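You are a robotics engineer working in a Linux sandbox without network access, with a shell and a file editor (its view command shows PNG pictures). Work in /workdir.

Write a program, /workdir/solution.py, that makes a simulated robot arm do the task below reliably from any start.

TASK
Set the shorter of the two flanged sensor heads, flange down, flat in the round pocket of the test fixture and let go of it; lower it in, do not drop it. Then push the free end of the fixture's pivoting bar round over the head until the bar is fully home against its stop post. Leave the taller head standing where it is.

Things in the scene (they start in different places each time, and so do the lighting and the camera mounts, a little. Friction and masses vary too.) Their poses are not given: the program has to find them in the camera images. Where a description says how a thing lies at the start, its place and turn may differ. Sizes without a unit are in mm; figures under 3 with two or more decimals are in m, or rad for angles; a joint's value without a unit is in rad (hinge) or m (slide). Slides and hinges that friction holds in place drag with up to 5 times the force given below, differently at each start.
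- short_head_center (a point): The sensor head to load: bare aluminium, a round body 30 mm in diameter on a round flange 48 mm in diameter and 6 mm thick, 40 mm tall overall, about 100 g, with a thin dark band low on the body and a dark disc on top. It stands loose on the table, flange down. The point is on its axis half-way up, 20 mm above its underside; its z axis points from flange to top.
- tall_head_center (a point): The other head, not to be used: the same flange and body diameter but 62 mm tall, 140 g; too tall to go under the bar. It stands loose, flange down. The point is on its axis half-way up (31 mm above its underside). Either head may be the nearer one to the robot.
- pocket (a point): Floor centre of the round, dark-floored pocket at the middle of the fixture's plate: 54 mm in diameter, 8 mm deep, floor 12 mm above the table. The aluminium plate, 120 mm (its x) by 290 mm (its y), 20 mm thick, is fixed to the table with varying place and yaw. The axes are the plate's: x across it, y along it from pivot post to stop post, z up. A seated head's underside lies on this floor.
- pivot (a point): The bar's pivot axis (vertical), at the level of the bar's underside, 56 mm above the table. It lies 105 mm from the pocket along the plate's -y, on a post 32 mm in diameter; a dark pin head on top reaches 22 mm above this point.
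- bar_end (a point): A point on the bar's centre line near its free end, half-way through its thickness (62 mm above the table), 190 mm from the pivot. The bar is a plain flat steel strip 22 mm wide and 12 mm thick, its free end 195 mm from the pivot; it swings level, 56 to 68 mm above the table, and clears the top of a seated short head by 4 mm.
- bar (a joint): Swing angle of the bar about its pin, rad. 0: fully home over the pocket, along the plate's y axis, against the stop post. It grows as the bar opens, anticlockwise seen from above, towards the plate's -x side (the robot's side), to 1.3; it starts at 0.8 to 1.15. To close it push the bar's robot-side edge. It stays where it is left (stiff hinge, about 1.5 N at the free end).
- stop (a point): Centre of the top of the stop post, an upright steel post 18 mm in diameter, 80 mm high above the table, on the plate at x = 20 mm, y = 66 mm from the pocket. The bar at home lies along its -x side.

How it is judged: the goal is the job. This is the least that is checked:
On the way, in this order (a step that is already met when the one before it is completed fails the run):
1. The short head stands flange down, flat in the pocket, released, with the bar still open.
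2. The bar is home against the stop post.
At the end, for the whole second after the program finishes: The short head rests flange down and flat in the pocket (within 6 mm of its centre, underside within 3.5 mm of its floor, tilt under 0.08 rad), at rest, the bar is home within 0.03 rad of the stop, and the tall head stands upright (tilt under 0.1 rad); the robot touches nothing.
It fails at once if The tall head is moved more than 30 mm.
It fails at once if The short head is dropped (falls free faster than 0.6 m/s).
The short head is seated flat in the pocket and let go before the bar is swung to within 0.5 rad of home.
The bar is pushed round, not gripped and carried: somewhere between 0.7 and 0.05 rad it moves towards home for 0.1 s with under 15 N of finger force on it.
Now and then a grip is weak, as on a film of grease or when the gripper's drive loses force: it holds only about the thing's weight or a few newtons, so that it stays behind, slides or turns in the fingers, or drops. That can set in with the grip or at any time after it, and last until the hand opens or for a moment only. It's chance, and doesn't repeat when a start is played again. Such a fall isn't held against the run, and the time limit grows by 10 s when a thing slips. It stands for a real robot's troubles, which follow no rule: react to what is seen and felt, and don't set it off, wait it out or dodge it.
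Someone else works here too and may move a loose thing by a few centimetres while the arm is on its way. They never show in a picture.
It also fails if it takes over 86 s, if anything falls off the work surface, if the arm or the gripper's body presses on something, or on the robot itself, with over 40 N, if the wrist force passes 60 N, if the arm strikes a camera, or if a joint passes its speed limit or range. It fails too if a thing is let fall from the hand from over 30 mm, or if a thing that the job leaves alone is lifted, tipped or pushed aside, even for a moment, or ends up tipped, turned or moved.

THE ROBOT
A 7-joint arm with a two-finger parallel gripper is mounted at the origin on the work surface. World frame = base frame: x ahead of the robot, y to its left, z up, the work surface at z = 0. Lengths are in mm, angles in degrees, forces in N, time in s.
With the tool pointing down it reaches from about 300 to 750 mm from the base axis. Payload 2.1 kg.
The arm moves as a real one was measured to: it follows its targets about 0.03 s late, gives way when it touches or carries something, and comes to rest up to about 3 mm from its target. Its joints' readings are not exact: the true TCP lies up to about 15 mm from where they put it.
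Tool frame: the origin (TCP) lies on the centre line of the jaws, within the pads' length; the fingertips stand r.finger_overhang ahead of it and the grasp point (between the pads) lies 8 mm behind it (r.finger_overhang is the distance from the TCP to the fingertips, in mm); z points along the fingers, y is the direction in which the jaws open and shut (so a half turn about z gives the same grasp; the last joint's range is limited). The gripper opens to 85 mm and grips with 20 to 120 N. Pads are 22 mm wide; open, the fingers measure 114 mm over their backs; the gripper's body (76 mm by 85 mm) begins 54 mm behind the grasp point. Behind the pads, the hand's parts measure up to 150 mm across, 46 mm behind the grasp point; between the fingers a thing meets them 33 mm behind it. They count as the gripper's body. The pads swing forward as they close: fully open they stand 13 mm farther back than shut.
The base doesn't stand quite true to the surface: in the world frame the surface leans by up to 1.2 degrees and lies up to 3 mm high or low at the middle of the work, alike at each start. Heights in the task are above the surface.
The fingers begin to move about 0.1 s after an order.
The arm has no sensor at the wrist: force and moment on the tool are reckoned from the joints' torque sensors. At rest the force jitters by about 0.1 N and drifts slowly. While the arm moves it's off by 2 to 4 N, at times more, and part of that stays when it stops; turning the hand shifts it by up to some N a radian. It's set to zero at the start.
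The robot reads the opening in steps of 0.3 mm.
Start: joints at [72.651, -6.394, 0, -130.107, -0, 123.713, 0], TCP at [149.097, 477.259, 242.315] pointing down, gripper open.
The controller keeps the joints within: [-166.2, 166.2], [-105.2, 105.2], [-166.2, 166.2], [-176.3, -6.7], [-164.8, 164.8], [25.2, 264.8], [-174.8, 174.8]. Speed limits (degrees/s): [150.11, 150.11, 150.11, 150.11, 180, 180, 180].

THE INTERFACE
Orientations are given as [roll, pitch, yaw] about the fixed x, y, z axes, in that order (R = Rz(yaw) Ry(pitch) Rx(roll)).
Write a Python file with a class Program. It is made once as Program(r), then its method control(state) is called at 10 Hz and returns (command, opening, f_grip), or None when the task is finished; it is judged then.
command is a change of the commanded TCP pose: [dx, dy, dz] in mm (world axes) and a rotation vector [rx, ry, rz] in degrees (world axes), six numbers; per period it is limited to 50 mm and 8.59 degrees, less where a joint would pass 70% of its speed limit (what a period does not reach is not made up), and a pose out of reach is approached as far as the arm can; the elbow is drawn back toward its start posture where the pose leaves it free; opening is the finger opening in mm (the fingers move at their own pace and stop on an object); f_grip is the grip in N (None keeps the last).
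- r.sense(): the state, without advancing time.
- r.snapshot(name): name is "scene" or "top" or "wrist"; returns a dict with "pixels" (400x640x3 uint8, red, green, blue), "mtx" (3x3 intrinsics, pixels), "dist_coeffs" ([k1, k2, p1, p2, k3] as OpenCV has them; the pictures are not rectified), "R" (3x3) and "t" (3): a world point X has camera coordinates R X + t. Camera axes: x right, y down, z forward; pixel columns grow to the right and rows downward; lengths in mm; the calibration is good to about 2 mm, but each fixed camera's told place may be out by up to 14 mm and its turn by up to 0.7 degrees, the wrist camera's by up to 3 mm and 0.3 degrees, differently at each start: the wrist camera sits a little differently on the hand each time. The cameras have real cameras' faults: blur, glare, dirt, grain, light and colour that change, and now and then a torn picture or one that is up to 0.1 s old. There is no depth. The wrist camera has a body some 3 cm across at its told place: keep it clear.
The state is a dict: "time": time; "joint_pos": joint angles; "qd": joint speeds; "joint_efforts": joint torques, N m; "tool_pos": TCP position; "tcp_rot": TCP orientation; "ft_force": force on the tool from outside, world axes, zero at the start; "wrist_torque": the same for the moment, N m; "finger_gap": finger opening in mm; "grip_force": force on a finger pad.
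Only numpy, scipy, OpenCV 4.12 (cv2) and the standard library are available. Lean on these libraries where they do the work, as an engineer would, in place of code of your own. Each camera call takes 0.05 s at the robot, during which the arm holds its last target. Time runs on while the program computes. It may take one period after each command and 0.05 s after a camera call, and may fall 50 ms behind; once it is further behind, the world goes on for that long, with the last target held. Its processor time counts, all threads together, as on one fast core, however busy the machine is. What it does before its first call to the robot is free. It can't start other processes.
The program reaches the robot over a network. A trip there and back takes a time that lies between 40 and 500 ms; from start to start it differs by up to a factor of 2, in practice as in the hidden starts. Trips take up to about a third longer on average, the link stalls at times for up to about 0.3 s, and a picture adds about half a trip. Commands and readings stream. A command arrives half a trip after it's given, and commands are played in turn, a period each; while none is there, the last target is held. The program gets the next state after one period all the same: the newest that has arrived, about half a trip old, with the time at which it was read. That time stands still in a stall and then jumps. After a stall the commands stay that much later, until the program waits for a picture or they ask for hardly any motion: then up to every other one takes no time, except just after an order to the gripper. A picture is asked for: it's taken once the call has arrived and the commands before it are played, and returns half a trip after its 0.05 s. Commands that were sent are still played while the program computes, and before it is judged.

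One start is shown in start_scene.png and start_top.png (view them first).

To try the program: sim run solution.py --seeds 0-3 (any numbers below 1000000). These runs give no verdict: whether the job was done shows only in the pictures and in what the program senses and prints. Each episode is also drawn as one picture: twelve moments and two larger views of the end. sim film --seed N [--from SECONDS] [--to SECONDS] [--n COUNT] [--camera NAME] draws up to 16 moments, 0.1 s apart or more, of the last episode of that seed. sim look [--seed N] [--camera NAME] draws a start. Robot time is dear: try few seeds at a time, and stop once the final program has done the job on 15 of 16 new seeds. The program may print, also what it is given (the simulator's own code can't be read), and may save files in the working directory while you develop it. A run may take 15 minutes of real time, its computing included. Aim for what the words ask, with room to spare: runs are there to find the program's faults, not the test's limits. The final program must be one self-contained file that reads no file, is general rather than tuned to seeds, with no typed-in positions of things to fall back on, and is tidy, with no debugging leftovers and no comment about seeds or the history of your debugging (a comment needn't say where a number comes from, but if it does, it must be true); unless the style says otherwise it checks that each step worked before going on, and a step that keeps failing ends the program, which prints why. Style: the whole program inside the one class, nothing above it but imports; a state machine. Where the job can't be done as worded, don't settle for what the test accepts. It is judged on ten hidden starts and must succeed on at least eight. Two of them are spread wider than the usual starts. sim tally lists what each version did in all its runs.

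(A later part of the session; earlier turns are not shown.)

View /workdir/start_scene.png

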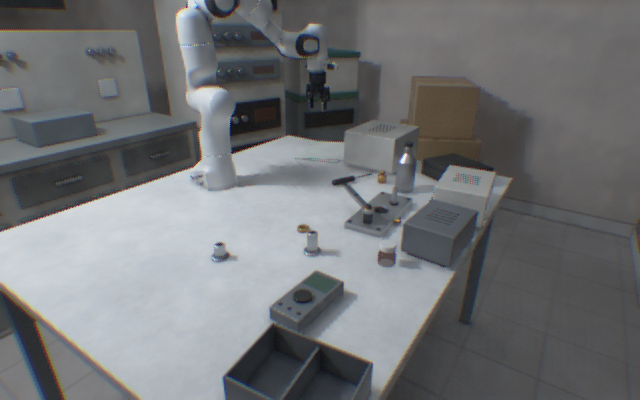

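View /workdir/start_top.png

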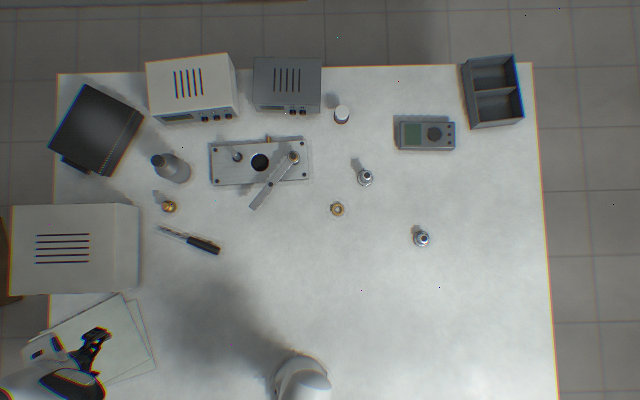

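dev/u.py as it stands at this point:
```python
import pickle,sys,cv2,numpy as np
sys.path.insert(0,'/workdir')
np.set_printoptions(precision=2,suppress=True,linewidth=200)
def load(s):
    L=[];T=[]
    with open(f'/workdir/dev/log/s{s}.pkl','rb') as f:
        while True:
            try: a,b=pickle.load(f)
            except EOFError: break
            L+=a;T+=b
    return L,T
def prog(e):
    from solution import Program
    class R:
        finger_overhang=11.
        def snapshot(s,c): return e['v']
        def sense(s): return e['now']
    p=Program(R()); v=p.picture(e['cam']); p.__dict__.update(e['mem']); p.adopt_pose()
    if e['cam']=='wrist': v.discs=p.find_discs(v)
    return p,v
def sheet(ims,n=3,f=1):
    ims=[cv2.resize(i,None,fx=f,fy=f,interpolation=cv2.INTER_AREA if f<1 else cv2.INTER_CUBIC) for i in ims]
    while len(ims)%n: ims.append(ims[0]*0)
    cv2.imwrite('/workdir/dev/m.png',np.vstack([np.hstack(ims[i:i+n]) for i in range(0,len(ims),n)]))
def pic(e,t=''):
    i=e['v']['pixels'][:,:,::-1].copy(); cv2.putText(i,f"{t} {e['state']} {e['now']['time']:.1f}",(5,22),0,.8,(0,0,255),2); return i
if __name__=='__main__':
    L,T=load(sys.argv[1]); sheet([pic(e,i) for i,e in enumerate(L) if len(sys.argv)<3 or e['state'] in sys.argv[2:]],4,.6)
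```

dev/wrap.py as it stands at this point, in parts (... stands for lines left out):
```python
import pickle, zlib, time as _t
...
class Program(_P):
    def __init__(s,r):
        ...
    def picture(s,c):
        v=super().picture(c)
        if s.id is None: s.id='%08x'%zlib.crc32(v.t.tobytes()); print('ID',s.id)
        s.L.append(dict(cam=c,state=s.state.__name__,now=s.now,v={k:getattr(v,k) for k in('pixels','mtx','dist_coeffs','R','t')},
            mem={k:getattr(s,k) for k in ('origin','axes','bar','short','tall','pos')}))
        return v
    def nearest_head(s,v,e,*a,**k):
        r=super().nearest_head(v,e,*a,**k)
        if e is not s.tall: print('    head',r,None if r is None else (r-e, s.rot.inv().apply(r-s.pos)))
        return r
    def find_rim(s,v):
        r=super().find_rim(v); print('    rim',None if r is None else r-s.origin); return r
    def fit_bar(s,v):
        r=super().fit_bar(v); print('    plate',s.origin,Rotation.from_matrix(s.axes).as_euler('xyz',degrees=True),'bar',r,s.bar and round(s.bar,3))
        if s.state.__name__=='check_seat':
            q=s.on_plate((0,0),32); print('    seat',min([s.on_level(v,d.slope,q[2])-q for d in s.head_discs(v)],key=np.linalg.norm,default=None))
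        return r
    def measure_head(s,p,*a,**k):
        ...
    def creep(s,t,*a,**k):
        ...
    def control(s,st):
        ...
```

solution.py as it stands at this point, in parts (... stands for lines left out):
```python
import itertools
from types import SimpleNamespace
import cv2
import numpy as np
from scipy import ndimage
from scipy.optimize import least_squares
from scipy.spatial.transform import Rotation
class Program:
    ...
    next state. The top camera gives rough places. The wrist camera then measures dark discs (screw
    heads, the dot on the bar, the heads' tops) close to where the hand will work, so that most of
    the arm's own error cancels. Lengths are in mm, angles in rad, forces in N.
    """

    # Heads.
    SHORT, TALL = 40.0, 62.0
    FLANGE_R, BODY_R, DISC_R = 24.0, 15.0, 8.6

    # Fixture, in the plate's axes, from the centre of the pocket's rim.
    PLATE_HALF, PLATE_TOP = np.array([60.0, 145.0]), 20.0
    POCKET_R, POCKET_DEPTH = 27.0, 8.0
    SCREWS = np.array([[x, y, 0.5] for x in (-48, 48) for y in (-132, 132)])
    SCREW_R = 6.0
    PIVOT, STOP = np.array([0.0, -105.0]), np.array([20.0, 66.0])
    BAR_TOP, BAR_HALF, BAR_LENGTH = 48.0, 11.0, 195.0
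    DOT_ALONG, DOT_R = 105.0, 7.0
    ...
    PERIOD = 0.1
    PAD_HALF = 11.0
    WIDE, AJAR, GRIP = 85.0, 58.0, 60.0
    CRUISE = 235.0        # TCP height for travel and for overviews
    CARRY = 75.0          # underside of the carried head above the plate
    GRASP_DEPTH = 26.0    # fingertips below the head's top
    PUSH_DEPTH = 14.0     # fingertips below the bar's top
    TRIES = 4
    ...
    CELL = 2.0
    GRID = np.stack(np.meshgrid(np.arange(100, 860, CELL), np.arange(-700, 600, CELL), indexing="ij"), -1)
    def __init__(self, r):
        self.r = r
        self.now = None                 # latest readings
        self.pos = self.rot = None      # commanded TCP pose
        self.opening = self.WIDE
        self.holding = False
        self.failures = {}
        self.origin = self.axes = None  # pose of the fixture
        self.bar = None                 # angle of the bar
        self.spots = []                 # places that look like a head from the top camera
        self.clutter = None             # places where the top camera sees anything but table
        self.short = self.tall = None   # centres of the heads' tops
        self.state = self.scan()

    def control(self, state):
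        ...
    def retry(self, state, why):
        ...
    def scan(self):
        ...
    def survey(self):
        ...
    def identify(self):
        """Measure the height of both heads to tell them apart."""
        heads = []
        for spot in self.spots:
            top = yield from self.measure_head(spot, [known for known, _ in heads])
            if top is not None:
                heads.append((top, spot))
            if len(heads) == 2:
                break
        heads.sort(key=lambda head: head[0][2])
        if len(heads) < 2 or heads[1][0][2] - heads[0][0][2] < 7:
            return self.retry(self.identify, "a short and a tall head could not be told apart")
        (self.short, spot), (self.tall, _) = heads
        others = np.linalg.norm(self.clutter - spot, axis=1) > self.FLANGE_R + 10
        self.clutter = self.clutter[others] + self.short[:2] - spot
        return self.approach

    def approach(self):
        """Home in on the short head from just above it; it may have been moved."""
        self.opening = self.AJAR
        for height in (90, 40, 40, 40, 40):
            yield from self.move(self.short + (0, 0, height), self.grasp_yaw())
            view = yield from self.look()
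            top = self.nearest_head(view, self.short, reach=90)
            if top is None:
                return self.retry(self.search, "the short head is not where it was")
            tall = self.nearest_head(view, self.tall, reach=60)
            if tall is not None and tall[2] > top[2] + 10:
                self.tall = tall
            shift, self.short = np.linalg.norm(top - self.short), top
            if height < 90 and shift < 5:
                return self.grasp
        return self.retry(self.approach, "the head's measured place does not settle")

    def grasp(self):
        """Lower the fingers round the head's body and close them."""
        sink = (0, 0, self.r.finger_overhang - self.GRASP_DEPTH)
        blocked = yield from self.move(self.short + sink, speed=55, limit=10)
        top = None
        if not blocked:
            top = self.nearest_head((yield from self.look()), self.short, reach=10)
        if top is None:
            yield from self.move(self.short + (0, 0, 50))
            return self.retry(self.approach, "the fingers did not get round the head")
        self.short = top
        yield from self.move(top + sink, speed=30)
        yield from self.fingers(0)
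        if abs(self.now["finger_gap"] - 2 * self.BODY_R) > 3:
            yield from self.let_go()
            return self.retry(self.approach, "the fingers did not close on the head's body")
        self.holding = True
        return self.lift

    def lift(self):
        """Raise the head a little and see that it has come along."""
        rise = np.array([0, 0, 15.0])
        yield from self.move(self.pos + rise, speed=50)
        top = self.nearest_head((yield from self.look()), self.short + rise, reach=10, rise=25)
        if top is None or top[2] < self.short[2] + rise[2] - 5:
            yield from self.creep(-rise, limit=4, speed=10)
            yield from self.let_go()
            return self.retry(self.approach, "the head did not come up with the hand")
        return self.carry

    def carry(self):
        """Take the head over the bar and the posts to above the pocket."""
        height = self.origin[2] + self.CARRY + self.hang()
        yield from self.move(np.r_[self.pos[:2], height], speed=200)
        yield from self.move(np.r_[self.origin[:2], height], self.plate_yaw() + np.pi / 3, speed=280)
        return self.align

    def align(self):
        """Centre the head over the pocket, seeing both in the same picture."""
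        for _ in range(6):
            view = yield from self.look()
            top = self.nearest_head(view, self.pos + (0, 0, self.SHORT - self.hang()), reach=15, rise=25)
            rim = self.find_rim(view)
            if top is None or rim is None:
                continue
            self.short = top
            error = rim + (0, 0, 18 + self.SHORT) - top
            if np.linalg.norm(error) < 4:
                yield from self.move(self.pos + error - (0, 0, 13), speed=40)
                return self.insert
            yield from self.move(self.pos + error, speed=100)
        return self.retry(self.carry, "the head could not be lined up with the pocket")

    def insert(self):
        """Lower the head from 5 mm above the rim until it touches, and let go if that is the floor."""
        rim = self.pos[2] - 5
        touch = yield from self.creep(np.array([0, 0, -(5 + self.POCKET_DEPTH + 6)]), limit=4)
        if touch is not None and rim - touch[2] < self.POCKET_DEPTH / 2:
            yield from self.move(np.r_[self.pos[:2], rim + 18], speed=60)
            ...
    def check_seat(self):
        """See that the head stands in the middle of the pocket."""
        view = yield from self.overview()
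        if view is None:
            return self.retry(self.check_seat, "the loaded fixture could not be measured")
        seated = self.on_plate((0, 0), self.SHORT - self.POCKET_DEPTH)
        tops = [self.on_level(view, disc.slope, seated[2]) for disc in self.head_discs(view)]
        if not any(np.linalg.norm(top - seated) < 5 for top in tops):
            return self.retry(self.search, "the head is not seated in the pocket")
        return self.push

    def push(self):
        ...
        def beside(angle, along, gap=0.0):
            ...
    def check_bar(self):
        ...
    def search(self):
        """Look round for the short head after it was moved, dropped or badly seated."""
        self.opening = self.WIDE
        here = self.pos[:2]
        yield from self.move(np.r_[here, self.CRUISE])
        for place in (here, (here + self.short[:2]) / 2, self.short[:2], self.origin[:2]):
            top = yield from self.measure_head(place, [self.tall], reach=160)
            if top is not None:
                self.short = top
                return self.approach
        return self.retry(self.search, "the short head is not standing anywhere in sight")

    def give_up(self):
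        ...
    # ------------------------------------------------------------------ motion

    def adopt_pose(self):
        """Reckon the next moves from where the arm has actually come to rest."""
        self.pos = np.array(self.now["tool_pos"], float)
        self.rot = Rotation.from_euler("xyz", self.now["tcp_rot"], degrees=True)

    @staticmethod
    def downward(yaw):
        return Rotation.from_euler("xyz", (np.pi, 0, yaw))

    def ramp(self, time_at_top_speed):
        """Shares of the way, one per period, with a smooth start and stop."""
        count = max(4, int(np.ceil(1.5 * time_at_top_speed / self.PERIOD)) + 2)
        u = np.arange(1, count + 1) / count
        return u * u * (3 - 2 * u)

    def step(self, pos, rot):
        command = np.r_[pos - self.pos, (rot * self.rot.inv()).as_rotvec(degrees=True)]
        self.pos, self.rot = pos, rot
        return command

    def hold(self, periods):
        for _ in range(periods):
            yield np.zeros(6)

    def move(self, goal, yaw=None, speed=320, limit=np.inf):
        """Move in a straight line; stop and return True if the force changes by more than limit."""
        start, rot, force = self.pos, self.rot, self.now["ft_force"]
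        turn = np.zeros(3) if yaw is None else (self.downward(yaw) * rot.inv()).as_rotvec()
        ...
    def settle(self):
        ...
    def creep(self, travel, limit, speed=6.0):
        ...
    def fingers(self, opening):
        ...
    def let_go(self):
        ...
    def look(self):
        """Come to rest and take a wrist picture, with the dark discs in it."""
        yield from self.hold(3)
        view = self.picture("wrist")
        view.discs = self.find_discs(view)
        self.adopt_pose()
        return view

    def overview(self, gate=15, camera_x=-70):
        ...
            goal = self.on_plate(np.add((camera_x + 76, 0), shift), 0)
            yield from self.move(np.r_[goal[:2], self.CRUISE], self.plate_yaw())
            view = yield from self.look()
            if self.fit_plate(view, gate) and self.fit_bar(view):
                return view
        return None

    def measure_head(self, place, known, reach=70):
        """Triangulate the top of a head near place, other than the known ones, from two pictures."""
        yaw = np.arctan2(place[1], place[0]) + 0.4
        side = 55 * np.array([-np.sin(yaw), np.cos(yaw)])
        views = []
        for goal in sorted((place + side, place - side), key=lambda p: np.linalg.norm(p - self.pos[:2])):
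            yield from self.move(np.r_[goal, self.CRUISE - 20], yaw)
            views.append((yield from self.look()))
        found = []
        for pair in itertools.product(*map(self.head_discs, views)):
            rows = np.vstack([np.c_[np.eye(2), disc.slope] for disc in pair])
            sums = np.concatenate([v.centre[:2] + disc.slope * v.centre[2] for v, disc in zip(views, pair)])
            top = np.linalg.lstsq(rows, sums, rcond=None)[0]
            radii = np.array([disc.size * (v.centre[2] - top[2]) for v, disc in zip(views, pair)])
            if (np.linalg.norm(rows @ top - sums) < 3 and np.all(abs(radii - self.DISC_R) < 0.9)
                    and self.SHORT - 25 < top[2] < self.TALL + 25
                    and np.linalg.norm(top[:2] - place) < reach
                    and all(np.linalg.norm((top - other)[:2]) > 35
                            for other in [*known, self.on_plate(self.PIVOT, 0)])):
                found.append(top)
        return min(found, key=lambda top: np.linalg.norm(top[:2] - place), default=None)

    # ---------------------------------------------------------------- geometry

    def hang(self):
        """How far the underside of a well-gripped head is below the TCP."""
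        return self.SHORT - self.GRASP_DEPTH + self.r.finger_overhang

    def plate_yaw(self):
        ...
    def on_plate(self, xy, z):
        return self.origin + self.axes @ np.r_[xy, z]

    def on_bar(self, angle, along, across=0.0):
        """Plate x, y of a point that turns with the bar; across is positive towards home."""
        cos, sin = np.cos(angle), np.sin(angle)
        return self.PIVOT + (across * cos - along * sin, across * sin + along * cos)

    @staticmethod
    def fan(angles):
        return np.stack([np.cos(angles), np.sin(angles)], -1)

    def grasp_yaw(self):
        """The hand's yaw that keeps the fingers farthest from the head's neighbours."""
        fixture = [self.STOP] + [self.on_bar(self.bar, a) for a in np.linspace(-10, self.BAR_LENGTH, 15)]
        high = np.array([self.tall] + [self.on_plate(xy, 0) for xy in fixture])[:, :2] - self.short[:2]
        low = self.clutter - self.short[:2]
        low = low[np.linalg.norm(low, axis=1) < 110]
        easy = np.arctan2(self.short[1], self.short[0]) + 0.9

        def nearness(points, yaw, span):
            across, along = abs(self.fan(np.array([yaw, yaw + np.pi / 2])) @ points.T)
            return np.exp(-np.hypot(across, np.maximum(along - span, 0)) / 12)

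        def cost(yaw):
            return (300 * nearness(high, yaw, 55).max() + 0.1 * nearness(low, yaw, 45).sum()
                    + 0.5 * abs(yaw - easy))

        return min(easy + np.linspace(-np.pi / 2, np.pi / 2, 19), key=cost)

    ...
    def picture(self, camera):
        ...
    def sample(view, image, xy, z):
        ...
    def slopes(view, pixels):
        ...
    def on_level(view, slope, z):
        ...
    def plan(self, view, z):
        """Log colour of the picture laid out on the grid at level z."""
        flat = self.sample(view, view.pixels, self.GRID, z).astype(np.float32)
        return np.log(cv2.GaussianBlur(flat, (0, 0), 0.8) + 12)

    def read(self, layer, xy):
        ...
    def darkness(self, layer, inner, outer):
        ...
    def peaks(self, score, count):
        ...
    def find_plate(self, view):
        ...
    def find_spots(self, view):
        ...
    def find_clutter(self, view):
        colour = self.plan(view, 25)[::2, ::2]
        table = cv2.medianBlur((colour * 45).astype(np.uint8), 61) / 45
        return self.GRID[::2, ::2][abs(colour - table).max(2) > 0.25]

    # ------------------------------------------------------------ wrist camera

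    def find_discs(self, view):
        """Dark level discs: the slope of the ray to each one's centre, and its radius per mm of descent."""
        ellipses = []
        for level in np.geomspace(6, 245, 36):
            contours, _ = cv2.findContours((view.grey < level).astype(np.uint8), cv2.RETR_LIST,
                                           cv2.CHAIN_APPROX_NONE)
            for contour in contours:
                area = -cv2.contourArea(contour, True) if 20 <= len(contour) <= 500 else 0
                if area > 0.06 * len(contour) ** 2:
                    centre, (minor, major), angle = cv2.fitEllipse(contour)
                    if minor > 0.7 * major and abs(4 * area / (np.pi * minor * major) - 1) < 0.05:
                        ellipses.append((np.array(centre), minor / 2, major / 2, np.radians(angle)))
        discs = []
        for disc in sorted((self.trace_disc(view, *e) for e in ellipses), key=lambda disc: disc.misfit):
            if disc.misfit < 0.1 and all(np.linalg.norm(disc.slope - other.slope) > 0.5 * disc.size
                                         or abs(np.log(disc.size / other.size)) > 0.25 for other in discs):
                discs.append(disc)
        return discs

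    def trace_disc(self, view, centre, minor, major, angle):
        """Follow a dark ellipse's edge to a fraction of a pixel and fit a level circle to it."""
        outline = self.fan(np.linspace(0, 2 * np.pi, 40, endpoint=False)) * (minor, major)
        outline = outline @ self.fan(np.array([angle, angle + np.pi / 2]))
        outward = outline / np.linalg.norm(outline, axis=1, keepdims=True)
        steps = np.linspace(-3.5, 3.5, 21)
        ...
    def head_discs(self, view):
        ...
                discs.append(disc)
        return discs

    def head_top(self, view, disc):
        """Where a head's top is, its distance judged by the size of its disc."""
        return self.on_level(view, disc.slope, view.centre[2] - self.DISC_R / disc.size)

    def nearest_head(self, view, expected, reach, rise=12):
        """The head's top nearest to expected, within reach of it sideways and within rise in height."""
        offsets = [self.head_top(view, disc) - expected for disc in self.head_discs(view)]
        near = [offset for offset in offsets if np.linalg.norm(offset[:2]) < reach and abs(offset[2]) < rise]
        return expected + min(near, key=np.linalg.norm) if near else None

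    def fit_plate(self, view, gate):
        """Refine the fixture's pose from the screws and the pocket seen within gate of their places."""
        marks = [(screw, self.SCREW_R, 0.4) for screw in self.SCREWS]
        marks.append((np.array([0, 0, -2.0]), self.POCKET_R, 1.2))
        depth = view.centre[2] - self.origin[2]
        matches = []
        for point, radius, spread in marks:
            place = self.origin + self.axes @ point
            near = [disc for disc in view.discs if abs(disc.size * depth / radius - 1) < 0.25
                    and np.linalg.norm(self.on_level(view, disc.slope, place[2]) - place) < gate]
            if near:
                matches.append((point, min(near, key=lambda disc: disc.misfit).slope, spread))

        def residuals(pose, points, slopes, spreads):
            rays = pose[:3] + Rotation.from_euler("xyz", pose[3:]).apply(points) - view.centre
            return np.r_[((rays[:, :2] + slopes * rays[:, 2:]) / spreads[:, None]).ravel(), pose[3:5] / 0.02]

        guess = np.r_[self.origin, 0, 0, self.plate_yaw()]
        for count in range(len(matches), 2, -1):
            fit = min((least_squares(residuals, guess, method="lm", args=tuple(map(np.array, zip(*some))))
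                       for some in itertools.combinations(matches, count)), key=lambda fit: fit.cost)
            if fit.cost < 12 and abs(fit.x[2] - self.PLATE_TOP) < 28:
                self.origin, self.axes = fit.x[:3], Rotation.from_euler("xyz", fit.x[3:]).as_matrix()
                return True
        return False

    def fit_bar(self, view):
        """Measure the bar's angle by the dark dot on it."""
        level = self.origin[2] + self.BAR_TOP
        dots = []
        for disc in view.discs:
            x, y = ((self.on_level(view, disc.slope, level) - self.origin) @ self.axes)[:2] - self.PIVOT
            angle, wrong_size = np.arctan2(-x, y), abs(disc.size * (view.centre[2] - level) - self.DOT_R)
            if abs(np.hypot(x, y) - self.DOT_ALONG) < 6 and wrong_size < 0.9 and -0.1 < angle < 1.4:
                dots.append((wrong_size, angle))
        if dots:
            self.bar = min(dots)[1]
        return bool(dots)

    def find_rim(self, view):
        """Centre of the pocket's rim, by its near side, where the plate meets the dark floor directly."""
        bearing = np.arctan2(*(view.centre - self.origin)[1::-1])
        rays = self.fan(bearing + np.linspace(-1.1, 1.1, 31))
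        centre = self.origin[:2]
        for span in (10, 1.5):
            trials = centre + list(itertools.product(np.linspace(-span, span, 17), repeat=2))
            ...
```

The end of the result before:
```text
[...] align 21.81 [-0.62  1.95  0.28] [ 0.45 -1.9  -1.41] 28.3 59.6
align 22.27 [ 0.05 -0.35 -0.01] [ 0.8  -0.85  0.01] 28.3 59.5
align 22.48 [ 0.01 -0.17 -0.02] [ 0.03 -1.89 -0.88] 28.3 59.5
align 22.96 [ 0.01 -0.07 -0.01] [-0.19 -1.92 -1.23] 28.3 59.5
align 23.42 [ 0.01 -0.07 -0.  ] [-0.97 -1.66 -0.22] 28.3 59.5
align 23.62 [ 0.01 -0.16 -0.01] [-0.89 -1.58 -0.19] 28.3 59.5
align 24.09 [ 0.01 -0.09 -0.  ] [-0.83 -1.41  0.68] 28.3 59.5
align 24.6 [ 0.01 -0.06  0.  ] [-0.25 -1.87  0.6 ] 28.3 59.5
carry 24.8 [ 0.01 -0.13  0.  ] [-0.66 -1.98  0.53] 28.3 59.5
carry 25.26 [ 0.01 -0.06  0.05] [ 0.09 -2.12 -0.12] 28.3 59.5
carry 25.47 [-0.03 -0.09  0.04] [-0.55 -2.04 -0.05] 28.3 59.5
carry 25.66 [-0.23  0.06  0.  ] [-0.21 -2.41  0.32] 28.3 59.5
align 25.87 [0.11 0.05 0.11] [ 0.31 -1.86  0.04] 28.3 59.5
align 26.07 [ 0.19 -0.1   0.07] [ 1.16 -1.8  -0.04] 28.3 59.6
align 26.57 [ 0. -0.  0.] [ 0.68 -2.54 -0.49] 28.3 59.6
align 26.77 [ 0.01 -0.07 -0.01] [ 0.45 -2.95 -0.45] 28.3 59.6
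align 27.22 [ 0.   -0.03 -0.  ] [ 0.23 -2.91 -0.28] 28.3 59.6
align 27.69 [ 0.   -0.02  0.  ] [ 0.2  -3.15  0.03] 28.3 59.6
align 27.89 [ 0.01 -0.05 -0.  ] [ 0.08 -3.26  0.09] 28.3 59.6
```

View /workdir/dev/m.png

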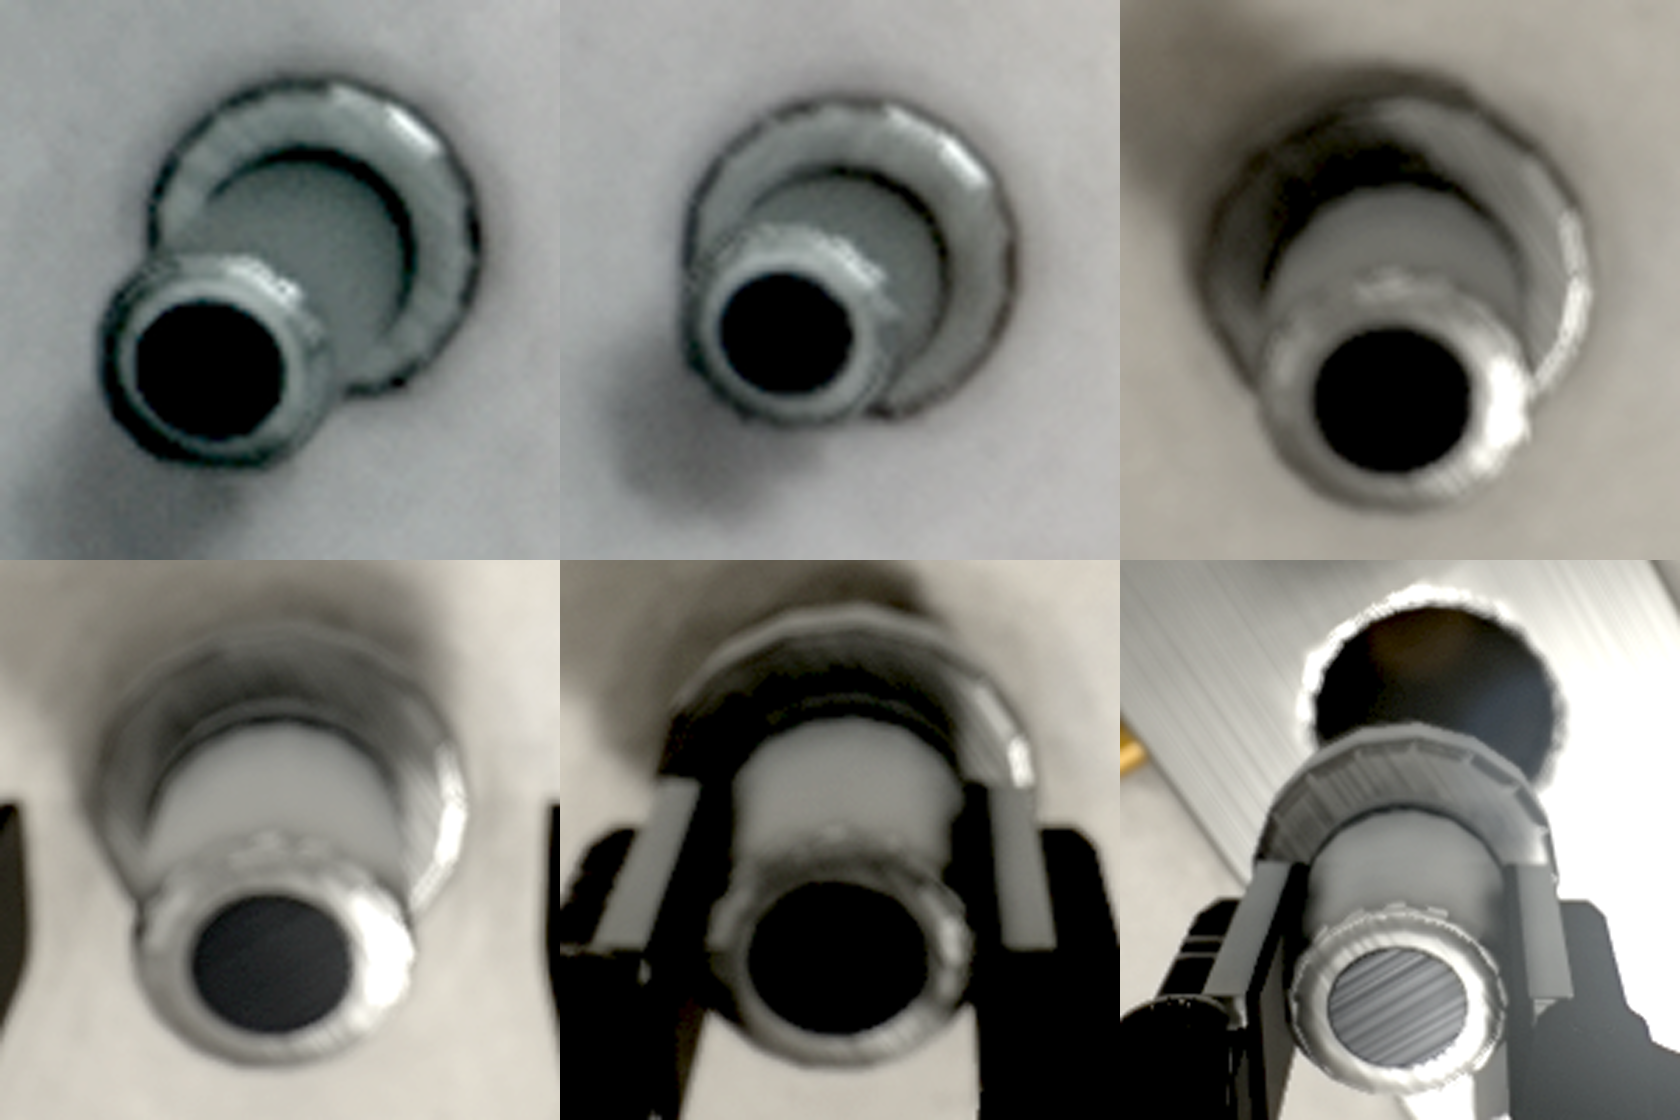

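```bash
cd /workdir; cat > dev/ed.py <<'E'
import re
P='/workdir/solution.py'
def rd(): return open(P).read()
def sub(a,b):
    s=rd(); assert s.count(a)==1,(a,s.count(a)); open(P,'w').write(s.replace(a,b))
def meth(name,new):
    s=rd(); m=re.search(r'(    @staticmethod\n)?    def %s\(.*?(?=\n    (?:def |@|# -)|\Z)'%name,s,re.S); assert m,name
    t=new.strip('\n')+'\n' if new.strip() else ''
    open(P,'w').write(s[:m.start()]+t+s[m.end()+(0 if t else 1):])
E
cd dev; python3 - <<'E'
from ed import *
sub("24.0, 15.0, 8.6","24.0, 15.0, 9.0")
sub("""        self.state = self.scan()
""","""        self.in_hand = None             # the gripped head's top in the tool's frame
        self.state = self.scan()
""")
meth('approach','''
    def approach(self):
        """Home in on the short head from just above it; either head may have been moved."""
        self.opening = self.AJAR
        for height in (100, 40, 40, 40, 40):
            yield from self.move(self.short + (0, 0, height), self.grasp_yaw())
            view = yield from self.look()
            tall = self.nearest_head(view, self.tall, 35, other=self.short)
            if tall is not None:
                self.tall = tall
            top = self.nearest_head(view, self.short, 70, other=self.tall)
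            if top is None and height < 100:
                return self.retry(self.search, "the short head is not where it was")
            if top is not None:
                shift, self.short = np.linalg.norm(top - self.short), top
                if height < 100 and shift < 5:
                    return self.grasp
        return self.retry(self.approach, "the head's measured place does not settle")
''')
meth('grasp','''
    def grasp(self):
        """Lower the fingers round the head's body and close them."""
        sink = (0, 0, self.r.finger_overhang - self.GRASP_DEPTH)
        blocked = yield from self.move(self.short + sink, speed=55, limit=10)
        top = None if blocked else self.nearest_head((yield from self.look()), self.short, 45, other=self.tall)
        if blocked or (top is not None and np.linalg.norm(top - self.short) > 10):
            yield from self.move(self.short + (0, 0, 50))
            return self.retry(self.approach, "the fingers did not get round the head")
        if top is not None:
            self.short = top
            yield from self.move(top + sink, speed=30)
        yield from self.fingers(0)
        if abs(self.now["finger_gap"] - 2 * self.BODY_R) > 4:
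            yield from self.let_go()
            return self.retry(self.approach, "the fingers did not close on the head's body")
        self.in_hand = self.rot.inv().apply(self.short - self.now["tool_pos"])
        self.holding = True
        return self.lift
''')
meth('lift','''
    def lift(self):
        """Raise the head a little and see that it has come along."""
        start = self.pos
        yield from self.move(start + (0, 0, 15), speed=50)
        slide = self.slide((yield from self.look()))
        if slide > 5:
            yield from self.creep(start - self.pos, limit=4, speed=10)
            yield from self.let_go()
            return self.retry(self.approach, "the head did not come up with the hand")
        return self.carry
''')
sub("height = self.origin[2] + self.CARRY + self.hang()","height = self.origin[2] + self.CARRY + self.SHORT + self.in_hand[2]")
meth('align','''
    def align(self):
        """Centre the flange over the pocket, seeing the near edges of both in the same picture."""
        for _ in range(6):
            view = yield from self.look()
            rim = self.find_arc(view, self.origin, self.POCKET_R, spread=1.1, dark_inside=True)
            if rim is None:
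                continue
            base = self.pos + self.rot.apply(self.in_hand) - (0, 0, self.SHORT + self.slide(view))
            seen = self.find_arc(view, base, self.FLANGE_R, spread=0.8, dark_inside=False)
            error = rim + (0, 0, 18) - (base if seen is None else seen)
            if np.linalg.norm(error) < 4:
                yield from self.move(self.pos + error - (0, 0, 13), speed=40)
                return self.insert
            yield from self.move(self.pos + error, speed=100)
        return self.retry(self.carry, "the head could not be lined up with the pocket")
''')
sub('''        seated = self.on_plate((0, 0), self.SHORT - self.POCKET_DEPTH)
        tops = [self.on_level(view, disc.slope, seated[2]) for disc in self.head_discs(view)]
        if not any(np.linalg.norm(top - seated) < 5 for top in tops):
''','''        if self.nearest_head(view, self.on_plate((0, 0), self.SHORT - self.POCKET_DEPTH), 5) is None:
''')
sub('''take a wrist picture, with the dark discs in it."""''','''take a wrist picture."""''')
sub("        view.discs = self.find_discs(view)\n","")
meth('measure_head','''
    def measure_head(self, place, known, reach=70):
        """Triangulate the top of a head near place, other than the known ones, from two pictures."""
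        yaw = np.arctan2(place[1], place[0]) + 0.2
        middle = place * min(1, 690 / np.linalg.norm(place))
        side = 55 * self.fan(yaw + np.pi / 2)
        rough = np.r_[place, self.origin[2] - self.PLATE_TOP + (self.SHORT + self.TALL) / 2]
        sightings = []
        for goal in sorted((middle + side, middle - side), key=lambda p: np.linalg.norm(p - self.pos[:2])):
            yield from self.move(np.r_[goal, self.CRUISE - 20], yaw)
            sightings.append(self.head_discs((yield from self.look()), rough, reach))
        marks = [self.PIVOT, self.STOP, self.on_bar(self.bar, self.DOT_ALONG), *self.SCREWS[:, :2]]
        taken = np.array([*known, *(self.on_plate(mark, 0) for mark in marks)])
        found = []
        for pair in itertools.product(*sightings):
            rows = np.vstack([np.c_[np.eye(2), disc.slope] for disc in pair])
            sums = np.concatenate([disc.centre[:2] + disc.slope * disc.centre[2] for disc in pair])
            top = np.linalg.lstsq(rows, sums, rcond=None)[0]
            if (np.linalg.norm(rows @ top - sums) < 2 and abs(top[2] - rough[2]) < 28
                    and np.linalg.norm((taken - top)[:, :2], axis=1).min() > 15):
                found.append((sum(disc.score for disc in pair), top))
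        return max(found, key=lambda head: head[0])[1] if found else None
''')
meth('hang','')
meth('sample','''
    @staticmethod
    def flatten(view, image, corner, cell, shape):
        """The picture laid out on the level through corner: rows run along world x, columns along y."""
        to_camera = np.c_[view.R[:, 1] * cell, view.R[:, 0] * cell, view.R @ corner + view.t]
        maps = cv2.initUndistortRectifyMap(view.mtx, view.dist_coeffs, np.linalg.inv(to_camera), np.eye(3),
                                           shape[::-1], cv2.CV_32FC1)
        return cv2.remap(image, *maps, cv2.INTER_LINEAR, borderMode=cv2.BORDER_REPLICATE)

    @staticmethod
    def sample(view, image, xy, z):
        """The image's values at a two-dimensional array of world points on level z."""
        seen = xy.reshape(-1, 2) @ view.R[:, :2].T + (z * view.R[:, 2] + view.t)
        pixels, _ = cv2.projectPoints(seen, np.zeros(3), np.zeros(3), view.mtx, view.dist_coeffs)
        return cv2.remap(image, pixels.reshape(xy.shape).astype(np.float32), None, cv2.INTER_LINEAR,
                         borderMode=cv2.BORDER_REPLICATE)
''')
meth('slopes','');meth('on_level','')
sub("flat = self.sample(view, view.pixels, self.GRID, z).astype(np.float32)\n        return np.log(cv2.GaussianBlur(flat,","flat = self.flatten(view, view.pixels, np.r_[self.GRID[0, 0], z], self.CELL, self.GRID.shape[:2])\n        return np.log(cv2.GaussianBlur(flat.astype(np.float32),")
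meth('find_discs','''
    def find_discs(self, view, place, radius, reach):
        """Dark level discs of about that radius within reach of place, taken to lie on its level."""
        cell = min(radius / 10, 1.3)
        half = int((reach + 1.5 * radius) / cell)
        corner = place - (half * cell, half * cell, 0)
        layer = np.log(self.flatten(view, view.grey, corner, cell, (2 * half + 1,) * 2) + 8)
        rise = np.array(np.gradient(cv2.GaussianBlur(layer, (0, 0), 0.8)))
        rise /= np.hypot(*rise) + 0.015
        span = int(radius / cell) + 2
        spokes = np.mgrid[-span:span + 1, -span:span + 1] * cell / radius
        ring = np.maximum(1 - abs(np.hypot(*spokes) - 1) / 0.12, 0)
        score = sum(cv2.filter2D(part, -1, spoke * ring / ring.sum()) for part, spoke in zip(rise, spokes))
        discs = []
        for peak in np.argwhere((score == ndimage.maximum_filter(score, span)) & (score > 0.55)):
            centre, size, misfit = self.trace_disc(view, corner + np.r_[peak * cell, 0], radius)
            if np.linalg.norm(centre - place) < reach and abs(size / radius - 1) < 0.2 and misfit < 0.06 * size:
                ray = centre - view.centre
                discs.append(SimpleNamespace(centre=centre, slope=ray[:2] / -ray[2], radius=size,
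                                             score=score[tuple(peak)]))
        return discs
''')
meth('trace_disc','''
    def trace_disc(self, view, centre, radius):
        """Follow a dark disc's edge to a fraction of a pixel: its centre, radius and mean misfit."""
        rays = self.fan(np.linspace(0, 2 * np.pi, 40, endpoint=False))
        radii = radius * np.linspace(0.7, 1.3, 31)
        profiles = self.sample(view, view.grey, centre[:2] + rays[:, None] * radii[:, None], centre[2])
        rises = ndimage.gaussian_filter(np.gradient(np.sqrt(profiles + 2), axis=1), 1, mode=("wrap", "nearest"))
        rises *= np.exp(-((radii - radii[np.median(rises, 0).argmax()]) / (0.2 * radius)) ** 2)
        weights = np.maximum(rises - 0.6 * rises.max(1, keepdims=True), 1e-9)
        good = edge = rays * (weights @ radii / weights.sum(1))[:, None]
        for _ in range(3):
            fit = np.linalg.lstsq(np.c_[2 * good, np.ones(len(good))], (good ** 2).sum(1), rcond=None)[0]
            size = np.sqrt(fit[2] + fit[:2] @ fit[:2])
            errors = abs(np.linalg.norm(edge - fit[:2], axis=1) - size)
            good = edge[errors <= 3 * np.median(errors)]
        return centre + np.r_[fit[:2], 0], size, errors.mean()
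''')
meth('head_discs','''
    def head_discs(self, view, place, reach):
        """Discs like the one on a head's top; those ringed with brass are left out."""
        rays = self.fan(np.linspace(0, 2 * np.pi, 24, endpoint=False))
        rings = np.array([1.3, 4.0])[:, None, None] * self.DISC_R * rays
        discs = []
        for disc in self.find_discs(view, place, self.DISC_R, reach):
            colour = np.log(self.sample(view, view.pixels, disc.centre[:2] + rings, place[2]) + 12.0)
            ring, table = np.median(colour[..., 0] - colour[..., 2], axis=1)
            if ring - table < 0.25:
                discs.append(disc)
        return discs
''')
meth('head_top','')
meth('nearest_head','''
    def nearest_head(self, view, expected, reach, other=None):
        """The top of the head nearest to expected, on its level, leaving out the head at other."""
        discs = self.head_discs(view, expected, reach)
        if other is not None:
            discs = [disc for disc in discs
                     if np.linalg.norm((disc.centre - other)[:2] + disc.slope * (expected - other)[2]) > 20]
        return min((disc.centre for disc in discs), key=lambda top: np.linalg.norm(top - expected), default=None)

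    def slide(self, view):
        """How far the gripped head has slid down in the fingers, going by the ray to its disc."""
        top = self.pos + self.rot.apply(self.in_hand)
        ahead = self.rot.apply((1, 0, 0))[:2]
        discs = self.head_discs(view, top - (0, 0, 5), 14)
        if not discs:
            return 0.0
        slope = max(discs, key=lambda disc: disc.score).slope
        return (top - view.centre)[:2] @ ahead / (slope @ ahead) - (view.centre - top)[2]
''')
sub('''        depth = view.centre[2] - self.origin[2]
''','')
sub('''            place = self.origin + self.axes @ point
            near = [disc for disc in view.discs if abs(disc.size * depth / radius - 1) < 0.25
                    and np.linalg.norm(self.on_level(view, disc.slope, place[2]) - place) < gate]
            if near:
                matches.append((point, min(near, key=lambda disc: disc.misfit).slope, spread))
''','''            near = self.find_discs(view, self.origin + self.axes @ point, radius, gate)
            if near:
                matches.append((point, max(near, key=lambda disc: disc.score).slope, spread))
''')
meth('fit_bar','''
    def fit_bar(self, view):
        """Measure the bar's angle by the dark dot on it."""
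        half_open = self.on_plate(self.on_bar(0.65, self.DOT_ALONG), self.BAR_TOP)
        dots = []
        for disc in self.find_discs(view, half_open, self.DOT_R, 80):
            x, y = ((disc.centre - self.origin) @ self.axes)[:2] - self.PIVOT
            if abs(np.hypot(x, y) - self.DOT_ALONG) < 5:
                dots.append((disc.score - abs(disc.radius / self.DOT_R - 1), np.arctan2(-x, y)))
        # A head in the pocket can pass for the dot of a bar at home, so an open bar's dot goes first.
        dots = [dot for dot in dots if dot[1] > 0.15] or dots
        if dots:
            self.bar = max(dots)[1]
        return bool(dots)
''')
meth('find_rim','''
    def find_arc(self, view, expected, radius, spread, dark_inside):
        """Centre of a level circle near expected, from the arc of it that faces the camera."""
        bearing = np.arctan2(*(view.centre - expected)[1::-1])
        rays = self.fan(bearing + np.linspace(-spread, spread, 31))
        centre = expected[:2]
        for span in (10, 1.5):
            trials = centre + list(itertools.product(np.linspace(-span, span, 21), repeat=2))
            dark, light = (self.sample(view, view.grey, trials[:, None] + (radius + side) * rays, expected[2])
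                           for side in ((-0.7, 0.7) if dark_inside else (0.7, -0.7)))
            floor = np.percentile(dark, 5)
            contrast = np.maximum(light - dark, 0) / (abs(dark - floor) + 40)
            best = np.sqrt(contrast).mean(1).argmax()
            centre = trials[best]
        return np.r_[centre, expected[2]] if np.mean(contrast[best] > 0.1) > 0.7 else None
''')
E
sed -i "/v.discs=/d" u.py
python3 - <<'E'
import re
s=open('wrap.py').read()
a=s.index('    def nearest_head');b=s.index('    def fit_bar')
s=s[:a]+'''    def nearest_head(s,v,e,*a,**k):
        r=super().nearest_head(v,e,*a,**k)
        if e is not s.tall: print('    head',r,None if r is None else r-e)
        return r
    def find_arc(s,v,e,rad,**k):
        r=super().find_arc(v,e,rad,**k); print('    arc',rad,r,None if r is None else r-e); return r
    def slide(s,v):
        r=super().slide(v); print('    slide %.1f'%r); return r
'''+s[b:]
a=s.index("        if s.state.__name__=='check_seat'");b=s.index("        return r\n    def measure")
open('wrap.py','w').write(s[:a]+s[b:])
E
python3 -c "
from u import *
import time
f=lambda D:[(d.centre,round(d.radius,2),round(float(d.score),2)) for d in D]
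for s,idx in ((1,range(1,10)),(2,range(1,11))):
  L,T=load(s)
  for i in idx:
    p,v=prog(L[i]); t=time.time();z=55 if i<9 or s==1 else p.pos[2]+14
    print(s,i,f(p.head_discs(v,np.r_[p.pos[:2],z],160)),round(time.time()-t,3))
    if i==1:
      for q in p.SCREWS: print('  screw',f(p.find_discs(v,p.origin+p.axes@q,6,50)))
      print(p.fit_plate(v,50),p.fit_bar(v),p.origin,p.bar)
print(p.find_arc(v,p.origin,27,1.1,True),p.find_arc(v,p.pos-(0,0,30),24,.8,False),p.pos)
l,_=pickle.load(open('p1.pkl','rb'))
for x,st in l:
    p,v=prog(dict(v=x,now=st,cam='wrist',mem={}));print(f(p.head_discs(v,np.r_[p.pos[:2],58],160)))
    p.origin=np.array([650,160,20.]);p.axes=np.eye(3);print('   ',p.fit_plate(v,50),p.fit_bar(v),p.origin,p.bar)
"
```

```text
1 1 [(array([618.07, 137.21,  55.  ]), np.float64(9.13), 0.67), (array([630.93, 136.64,  55.  ]), np.float64(7.94), 0.64), (array([672.65, 226.14,  55.  ]), np.float64(8.23), 0.64), (array([699.69,  81.87,  55.  ]), np.float64(9.03), 0.86), (array([702.69,  72.73,  55.  ]), np.float64(8.92), 0.6), (array([762.2 ,  25.63,  55.  ]), np.float64(7.44), 0.64)] 0.025
  screw [(array([653.37, -64.07,  20.5 ]), np.float64(6.16), 0.96)]
  screw [(array([539.44, 181.22,  20.5 ]), np.float64(5.76), 0.94)]
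  screw [(array([685.18,  -6.6 ,  20.5 ]), np.float64(6.37), 0.74), (array([742.99, -23.24,  20.5 ]), np.float64(6.93), 0.93)]
  screw [(array([627.78, 222.16,  20.5 ]), np.float64(6.13), 0.94)]
True True [638.36  79.87  27.83] 0.9035544429078487
1 2 [(array([542.8 , -13.14,  55.  ]), np.float64(8.07), 0.62), (array([555.21, -15.78,  55.  ]), np.float64(8.97), 0.55), (array([563.22, -18.49,  55.  ]), np.float64(7.84), 0.56), (array([581.39,  14.62,  55.  ]), np.float64(7.26), 0.91), (array([593.75, -28.6 ,  55.  ]), np.float64(7.41), 0.67), (array([611.81, -17.74,  55.  ]), np.float64(9.9), 0.61), (array([ 618.54, -161.9 ,   55.  ]), np.float64(7.98), 0.94), (array([712.69, -50.07,  55.  ]), np.float64(8.59), 0.56)] 0.021
1 3 [(array([ 610.91, -185.29,   55.  ]), np.float64(7.72), 0.55), (array([ 617.15, -164.98,   55.  ]), np.float64(8.2), 0.95), (array([ 625.93, -183.75,   55.  ]), np.float64(9.87), 0.71), (array([ 712.94, -296.89,   55.  ]), np.float64(7.92), 0.61), (array([ 727.03, -272.9 ,   55.  ]), np.float64(8.72), 0.62), (array([ 756.51, -138.04,   55.  ]), np.float64(8.71), 0.6)] 0.023
1 4 [(array([ 449.58, -133.09,   55.  ]), np.float64(7.81), 0.68), (array([ 455.95, -157.83,   55.  ]), np.float64(7.67), 0.58), (array([ 471.2 , -303.19,   55.  ]), np.float64(9.31), 0.95), (array([ 582.46, -168.29,   55.  ]), np.float64(7.52), 0.58)] 0.018
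1 5 [(array([ 452.23, -173.69,   55.  ]), np.float64(8.97), 0.66), (array([ 466.03, -319.91,   55.  ]), np.float64(8.82), 0.62), (array([ 469.48, -296.97,   55.  ]), np.float64(9.38), 0.97)] 0.017
1 6 [(array([682.3 , -16.52,  55.  ]), np.float64(8.99), 0.8), (array([697.96, -34.34,  55.  ]), np.float64(7.81), 0.62), (array([704.43, -23.87,  55.  ]), np.float64(8.4), 0.58), (array([717.9 ,  56.17,  55.  ]), np.float64(8.69), 0.73), (array([796.7 , -24.04,  55.  ]), np.float64(10.07), 0.86), (array([798.05,   4.93,  55.  ]), np.float64(10.01), 0.89), (array([920.63, -98.05,  55.  ]), np.float64(8.66), 0.59)] 0.021
1 7 [(array([689.54, -26.72,  55.  ]), np.float64(9.75), 0.65), (array([710.5 ,  77.45,  55.  ]), np.float64(10.02), 0.65), (array([714.13,  68.3 ,  55.  ]), np.float64(8.63), 0.63), (array([799.14, -21.57,  55.  ]), np.float64(10.57), 0.9), (array([803.08, 154.86,  55.  ]), np.float64(7.23), 0.6), (array([815.71,  39.45,  55.  ]), np.float64(9.02), 0.72), (array([815.86,  59.63,  55.  ]), np.float64(9.4), 0.57), (array([816.73,  84.05,  55.  ]), np.float64(9.47), 0.6), (array([818.16,  96.88,  55.  ]), np.float64(8.86), 0.67), (array([820.24, 155.4 ,  55.  ]), np.float64(8.46), 0.55)] 0.021
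1 8 [(array([539.03,  -5.8 ,  55.  ]), np.float64(7.75), 0.58), (array([564.15, -12.01,  55.  ]), np.float64(7.62), 0.56), (array([592.79, -19.31,  55.  ]), np.float64(9.18), 0.64), (array([603.97, -15.75,  55.  ]), np.float64(9.18), 0.63), (array([609.71, 126.71,  55.  ]), np.float64(8.64), 0.7), (array([ 620.18, -160.87,   55.  ]), np.float64(8.1), 0.94), (array([661.26, -26.26,  55.  ]), np.float64(9.55), 0.71), (array([667.39, -26.24,  55.  ]), np.float64(8.12), 0.71), (array([695.41,  66.45,  55.  ]), np.float64(8.28), 0.86)] 0.021
1 9 [(array([587.42,   6.5 ,  55.  ]), np.float64(7.2), 0.84), (array([607.93, 146.33,  55.  ]), np.float64(9.29), 0.56), (array([632.89, 132.5 ,  55.  ]), np.float64(8.9), 0.65), (array([647.63, 162.47,  55.  ]), np.float64(7.94), 0.66), (array([691.51,  79.54,  55.  ]), np.float64(8.06), 0.91)] 0.018
2 1 [(array([543.38, -25.99,  55.  ]), np.float64(8.74), 0.6), (array([604.32,  61.29,  55.  ]), np.float64(9.67), 0.57), (array([612.49,  63.  ,  55.  ]), np.float64(9.47), 0.61), (array([621.72, 127.75,  55.  ]), np.float64(7.74), 0.7), (array([732.06, 177.31,  55.  ]), np.float64(8.81), 0.6)] 0.022
  screw [(array([551.87, -26.33,  20.5 ]), np.float64(5.12), 0.56), (array([552.95, -76.76,  20.5 ]), np.float64(5.13), 0.58), (array([562.53, -58.93,  20.5 ]), np.float64(6.2), 0.95)]
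  screw [(array([561.46, 208.31,  20.5 ]), np.float64(5.32), 0.87)]
  screw [(array([660.46, -60.04,  20.5 ]), np.float64(5.44), 0.95)]
  screw [(array([659.26, 209.37,  20.5 ]), np.float64(5.75), 0.89)]
True True [609.75  75.23  25.46] 1.0049547694991416
2 2 [(array([546.92, -52.81,  55.  ]), np.float64(8.19), 0.68), (array([562.39, -83.31,  55.  ]), np.float64(8.93), 0.67), (array([606.67, -56.36,  55.  ]), np.float64(10.05), 0.7), (array([607.58, -31.8 ,  55.  ]), np.float64(9.84), 0.84), (array([649.67, -82.47,  55.  ]), np.float64(8.63), 0.67), (array([ 656.15, -145.71,   55.  ]), np.float64(10.13), 0.62), (array([ 664.86, -174.26,   55.  ]), np.float64(10.75), 0.64), (array([668.63,  17.81,  55.  ]), np.float64(9.25), 0.83), (array([ 675.94, -155.36,   55.  ]), np.float64(8.16), 0.96), (array([774.31, -33.65,  55.  ]), np.float64(8.64), 0.68), (array([775.47, -60.78,  55.  ]), np.float64(8.04), 0.75), (array([ 817.83, -117.38,   55.  ]), np.float64(8.55), 0.58)] 0.025
2 3 [(array([651.92, -95.64,  55.  ]), np.float64(9.92), 0.67), (array([ 657.42, -177.51,   55.  ]), np.float64(8.04), 0.63), (array([ 675.5 , -158.73,   55.  ]), np.float64(8.0), 0.94), (array([ 730.3 , -272.96,   55.  ]), np.float64(9.26), 0.65)] 0.021
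2 4 [(array([ 480.77, -323.77,   55.  ]), np.float64(9.28), 0.59), (array([ 500.98, -192.36,   55.  ]), np.float64(7.5), 0.62), (array([ 503.92, -328.98,   55.  ]), np.float64(9.07), 0.97)] 0.018
2 5 [(array([ 503.9 , -322.67,   55.  ]), np.float64(8.88), 0.97)] 0.016
2 6 [(array([ 526.73, -166.12,   55.  ]), np.float64(8.08), 0.64), (array([ 538.9 , -187.61,   55.  ]), np.float64(8.97), 0.56), (array([550.56, -79.56,  55.  ]), np.float64(9.53), 0.59), (array([ 570.7 , -105.92,   55.  ]), np.float64(8.2), 0.69), (array([607.75, -58.69,  55.  ]), np.float64(9.88), 0.72), (array([635.33, -57.01,  55.  ]), np.float64(10.17), 0.55), (array([ 684.02, -192.27,   55.  ]), np.float64(8.23), 0.65), (array([ 691.11, -166.91,   55.  ]), np.float64(8.29), 0.91), (array([ 744.19, -145.3 ,   55.  ]), np.float64(7.93), 0.57), (array([770.88, -82.47,  55.  ]), np.float64(8.09), 0.68)] 0.02
2 7 [(array([ 571.54, -106.35,   55.  ]), np.float64(7.78), 0.73), (array([602.25, -49.42,  55.  ]), np.float64(8.56), 0.59), (array([ 648.83, -104.3 ,   55.  ]), np.float64(10.28), 0.67), (array([ 678.71, -189.88,   55.  ]), np.float64(8.49), 0.7), (array([ 690.67, -166.31,   55.  ]), np.float64(8.05), 0.96)] 0.017
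2 8 [(array([ 578.73, -113.29,   55.  ]), np.float64(9.23), 0.56), (array([611.59, -69.45,  55.  ]), np.float64(9.16), 0.61), (array([ 644.84, -114.56,   55.  ]), np.float64(8.69), 0.58), (array([ 660.39, -179.47,   55.  ]), np.float64(9.6), 0.67), (array([ 673.26, -189.79,   55.  ]), np.float64(7.34), 0.64), (array([ 687.58, -217.35,   55.  ]), np.float64(7.59), 0.64), (array([ 689.62, -166.1 ,   55.  ]), np.float64(8.0), 0.95), (array([ 717.13, -261.15,   55.  ]), np.float64(8.95), 0.69), (array([ 718.77, -128.87,   55.  ]), np.float64(9.52), 0.72), (array([ 740.41, -156.48,   55.  ]), np.float64(9.79), 0.71)] 0.017
2 9 [(array([ 578.11, -117.34,   63.06]), np.float64(8.67), 0.56), (array([ 585.79, -118.27,   63.06]), np.float64(7.57), 0.57), (array([609.62, -75.55,  63.06]), np.float64(8.83), 0.61), (array([ 646.75, -111.5 ,   63.06]), np.float64(9.26), 0.63), (array([ 665.86, -182.67,   63.06]), np.float64(8.83), 0.65), (array([ 677.6 , -190.98,   63.06]), np.float64(9.23), 0.66), (array([ 692.87, -163.94,   63.06]), np.float64(8.9), 0.96)] 0.016
2 10 [(array([557.48, 156.53, 139.72]), np.float64(9.51), 0.64), (array([580.79,  12.46, 139.72]), np.float64(9.34), 0.64), (array([595.43, -13.44, 139.72]), np.float64(8.31), 0.9), (array([608.87,  75.38, 139.72]), np.float64(8.81), 0.84), (array([624.17, 120.72, 139.72]), np.float64(9.69), 0.65), (array([662.07,  58.99, 139.72]), np.float64(9.64), 0.55)] 0.017
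[607.35  76.98  25.64] [609.98  75.86  95.72] [609.43  75.56 125.72]
[(array([381.56, 237.32,  58.  ]), np.float64(8.61), 0.68), (array([381.56, 246.48,  58.  ]), np.float64(8.45), 0.63), (array([382.28, 259.06,  58.  ]), np.float64(9.23), 0.57), (array([382.17, 267.85,  58.  ]), np.float64(8.68), 0.6), (array([382.3 , 277.98,  58.  ]), np.float64(8.34), 0.6), (array([382.14, 287.59,  58.  ]), np.float64(7.68), 0.57), (array([382.18, 297.57,  58.  ]), np.float64(7.83), 0.56)]
    True True [646.76 166.8   30.21] 1.073257390108738
[(array([633.97,  74.89,  58.  ]), np.float64(8.4), 0.57), (array([657.31,  44.43,  58.  ]), np.float64(8.79), 0.67), (array([665.87, 210.33,  58.  ]), np.float64(8.18), 0.59), (array([684.41, 235.43,  58.  ]), np.float64(8.89), 0.75), (array([690.88, 259.74,  58.  ]), np.float64(8.14), 0.59), (array([696.22, 133.09,  58.  ]), np.float64(8.6), 0.81)]
    True True [647.17 162.38  27.19] 1.073674886253182
[(array([521.95, 105.87,  58.  ]), np.float64(8.49), 0.55), (array([552.82, 297.81,  58.  ]), np.float64(9.24), 0.59), (array([578.63,  71.73,  58.  ]), np.float64(8.81), 0.59), (array([702.88, 118.6 ,  58.  ]), np.float64(7.61), 0.6), (array([704.82, 125.79,  58.  ]), np.float64(9.63), 0.61), (array([787.6 , 195.08,  58.  ]), np.float64(7.58), 0.62)]
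    True True [647.4  163.21  24.82] 1.0862243013141388
[(array([547.34, 272.13,  58.  ]), np.float64(10.25), 0.7), (array([584.04, 218.37,  58.  ]), np.float64(8.46), 0.57), (array([626.72, 286.12,  58.  ]), np.float64(7.28), 0.61), (array([647.4 ,  37.84,  58.  ]), np.float64(9.23), 0.58), (array([667.07, 232.28,  58.  ]), np.float64(9.23), 0.56), (array([679.17,  34.27,  58.  ]), np.float64(7.42), 0.57), (array([700.33, 114.37,  58.  ]), np.float64(7.91), 0.62), (array([703.19, 121.12,  58.  ]), np.float64(9.89), 0.64), (array([739.98, 190.96,  58.  ]), np.float64(8.73), 0.61), (array([776.32, 179.59,  58.  ]), np.float64(8.26), 0.55), (array([784.89, 196.5 ,  58.  ]), np.float64(10.01), 0.7), (array([792.59, 202.1 ,  58.  ]), np.float64(7.8), 0.71)]
    True True [645.02 163.12  26.69] 1.0841804550314456
[(array([ 537.29, -283.45,   58.  ]), np.float64(7.93), 0.92), (array([ 540.61, -203.57,   58.  ]), np.float64(8.82), 0.9), (array([ 541.79, -104.89,   58.  ]), np.float64(8.59), 0.7), (array([ 580.67, -144.69,   58.  ]), np.float64(8.43), 0.6), (array([ 641.32, -211.65,   58.  ]), np.float64(9.18), 0.96), (array([ 730.4 , -307.06,   58.  ]), np.float64(9.52), 0.56), (array([ 733.98, -184.92,   58.  ]), np.float64(8.66), 0.62)]
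    False False [650. 160.  20.] None
[(array([ 431.84, -170.03,   58.  ]), np.float64(8.4), 0.62), (array([ 451.36, -159.77,   58.  ]), np.float64(9.46), 0.58), (array([ 466.35, -174.32,   58.  ]), np.float64(9.81), 0.7), (array([ 468.84, -222.84,   58.  ]), np.float64(8.29), 0.59), (array([ 472.44, -204.35,   58.  ]), np.float64(7.98), 0.6), (array([ 528.31, -234.47,   58.  ]), np.float64(7.5), 0.61), (array([ 533.1 , -285.46,   58.  ]), np.float64(7.83), 0.91), (array([ 653.25, -199.96,   58.  ]), np.float64(10.05), 0.57)]
    False False [650. 160.  20.] None
[(array([ 528.  , -241.23,   58.  ]), np.float64(7.93), 0.62), (array([ 532.28, -285.46,   58.  ]), np.float64(7.83), 0.89), (array([ 533.1 , -196.54,   58.  ]), np.float64(10.72), 0.61), (array([ 580.52, -204.96,   58.  ]), np.float64(9.18), 0.6), (array([ 595.08, -277.1 ,   58.  ]), np.float64(8.15), 0.59)]
    False False [650. 160.  20.] None
[(array([551.85, 102.21,  58.  ]), np.float64(7.35), 0.79), (array([630.56,  84.86,  58.  ]), np.float64(8.92), 0.75), (array([652.52, 235.6 ,  58.  ]), np.float64(7.69), 0.71), (array([696.85, 148.14,  58.  ]), np.float64(7.68), 0.56), (array([700.42, 142.59,  58.  ]), np.float64(9.35), 0.56), (array([701.95, 175.84,  58.  ]), np.float64(9.3), 0.62), (array([713.16, 210.19,  58.  ]), np.float64(9.93), 0.67), (array([720.49, 150.12,  58.  ]), np.float64(9.38), 0.58)]
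    True True [646.97 164.18  27.35] 1.08609479999362
```

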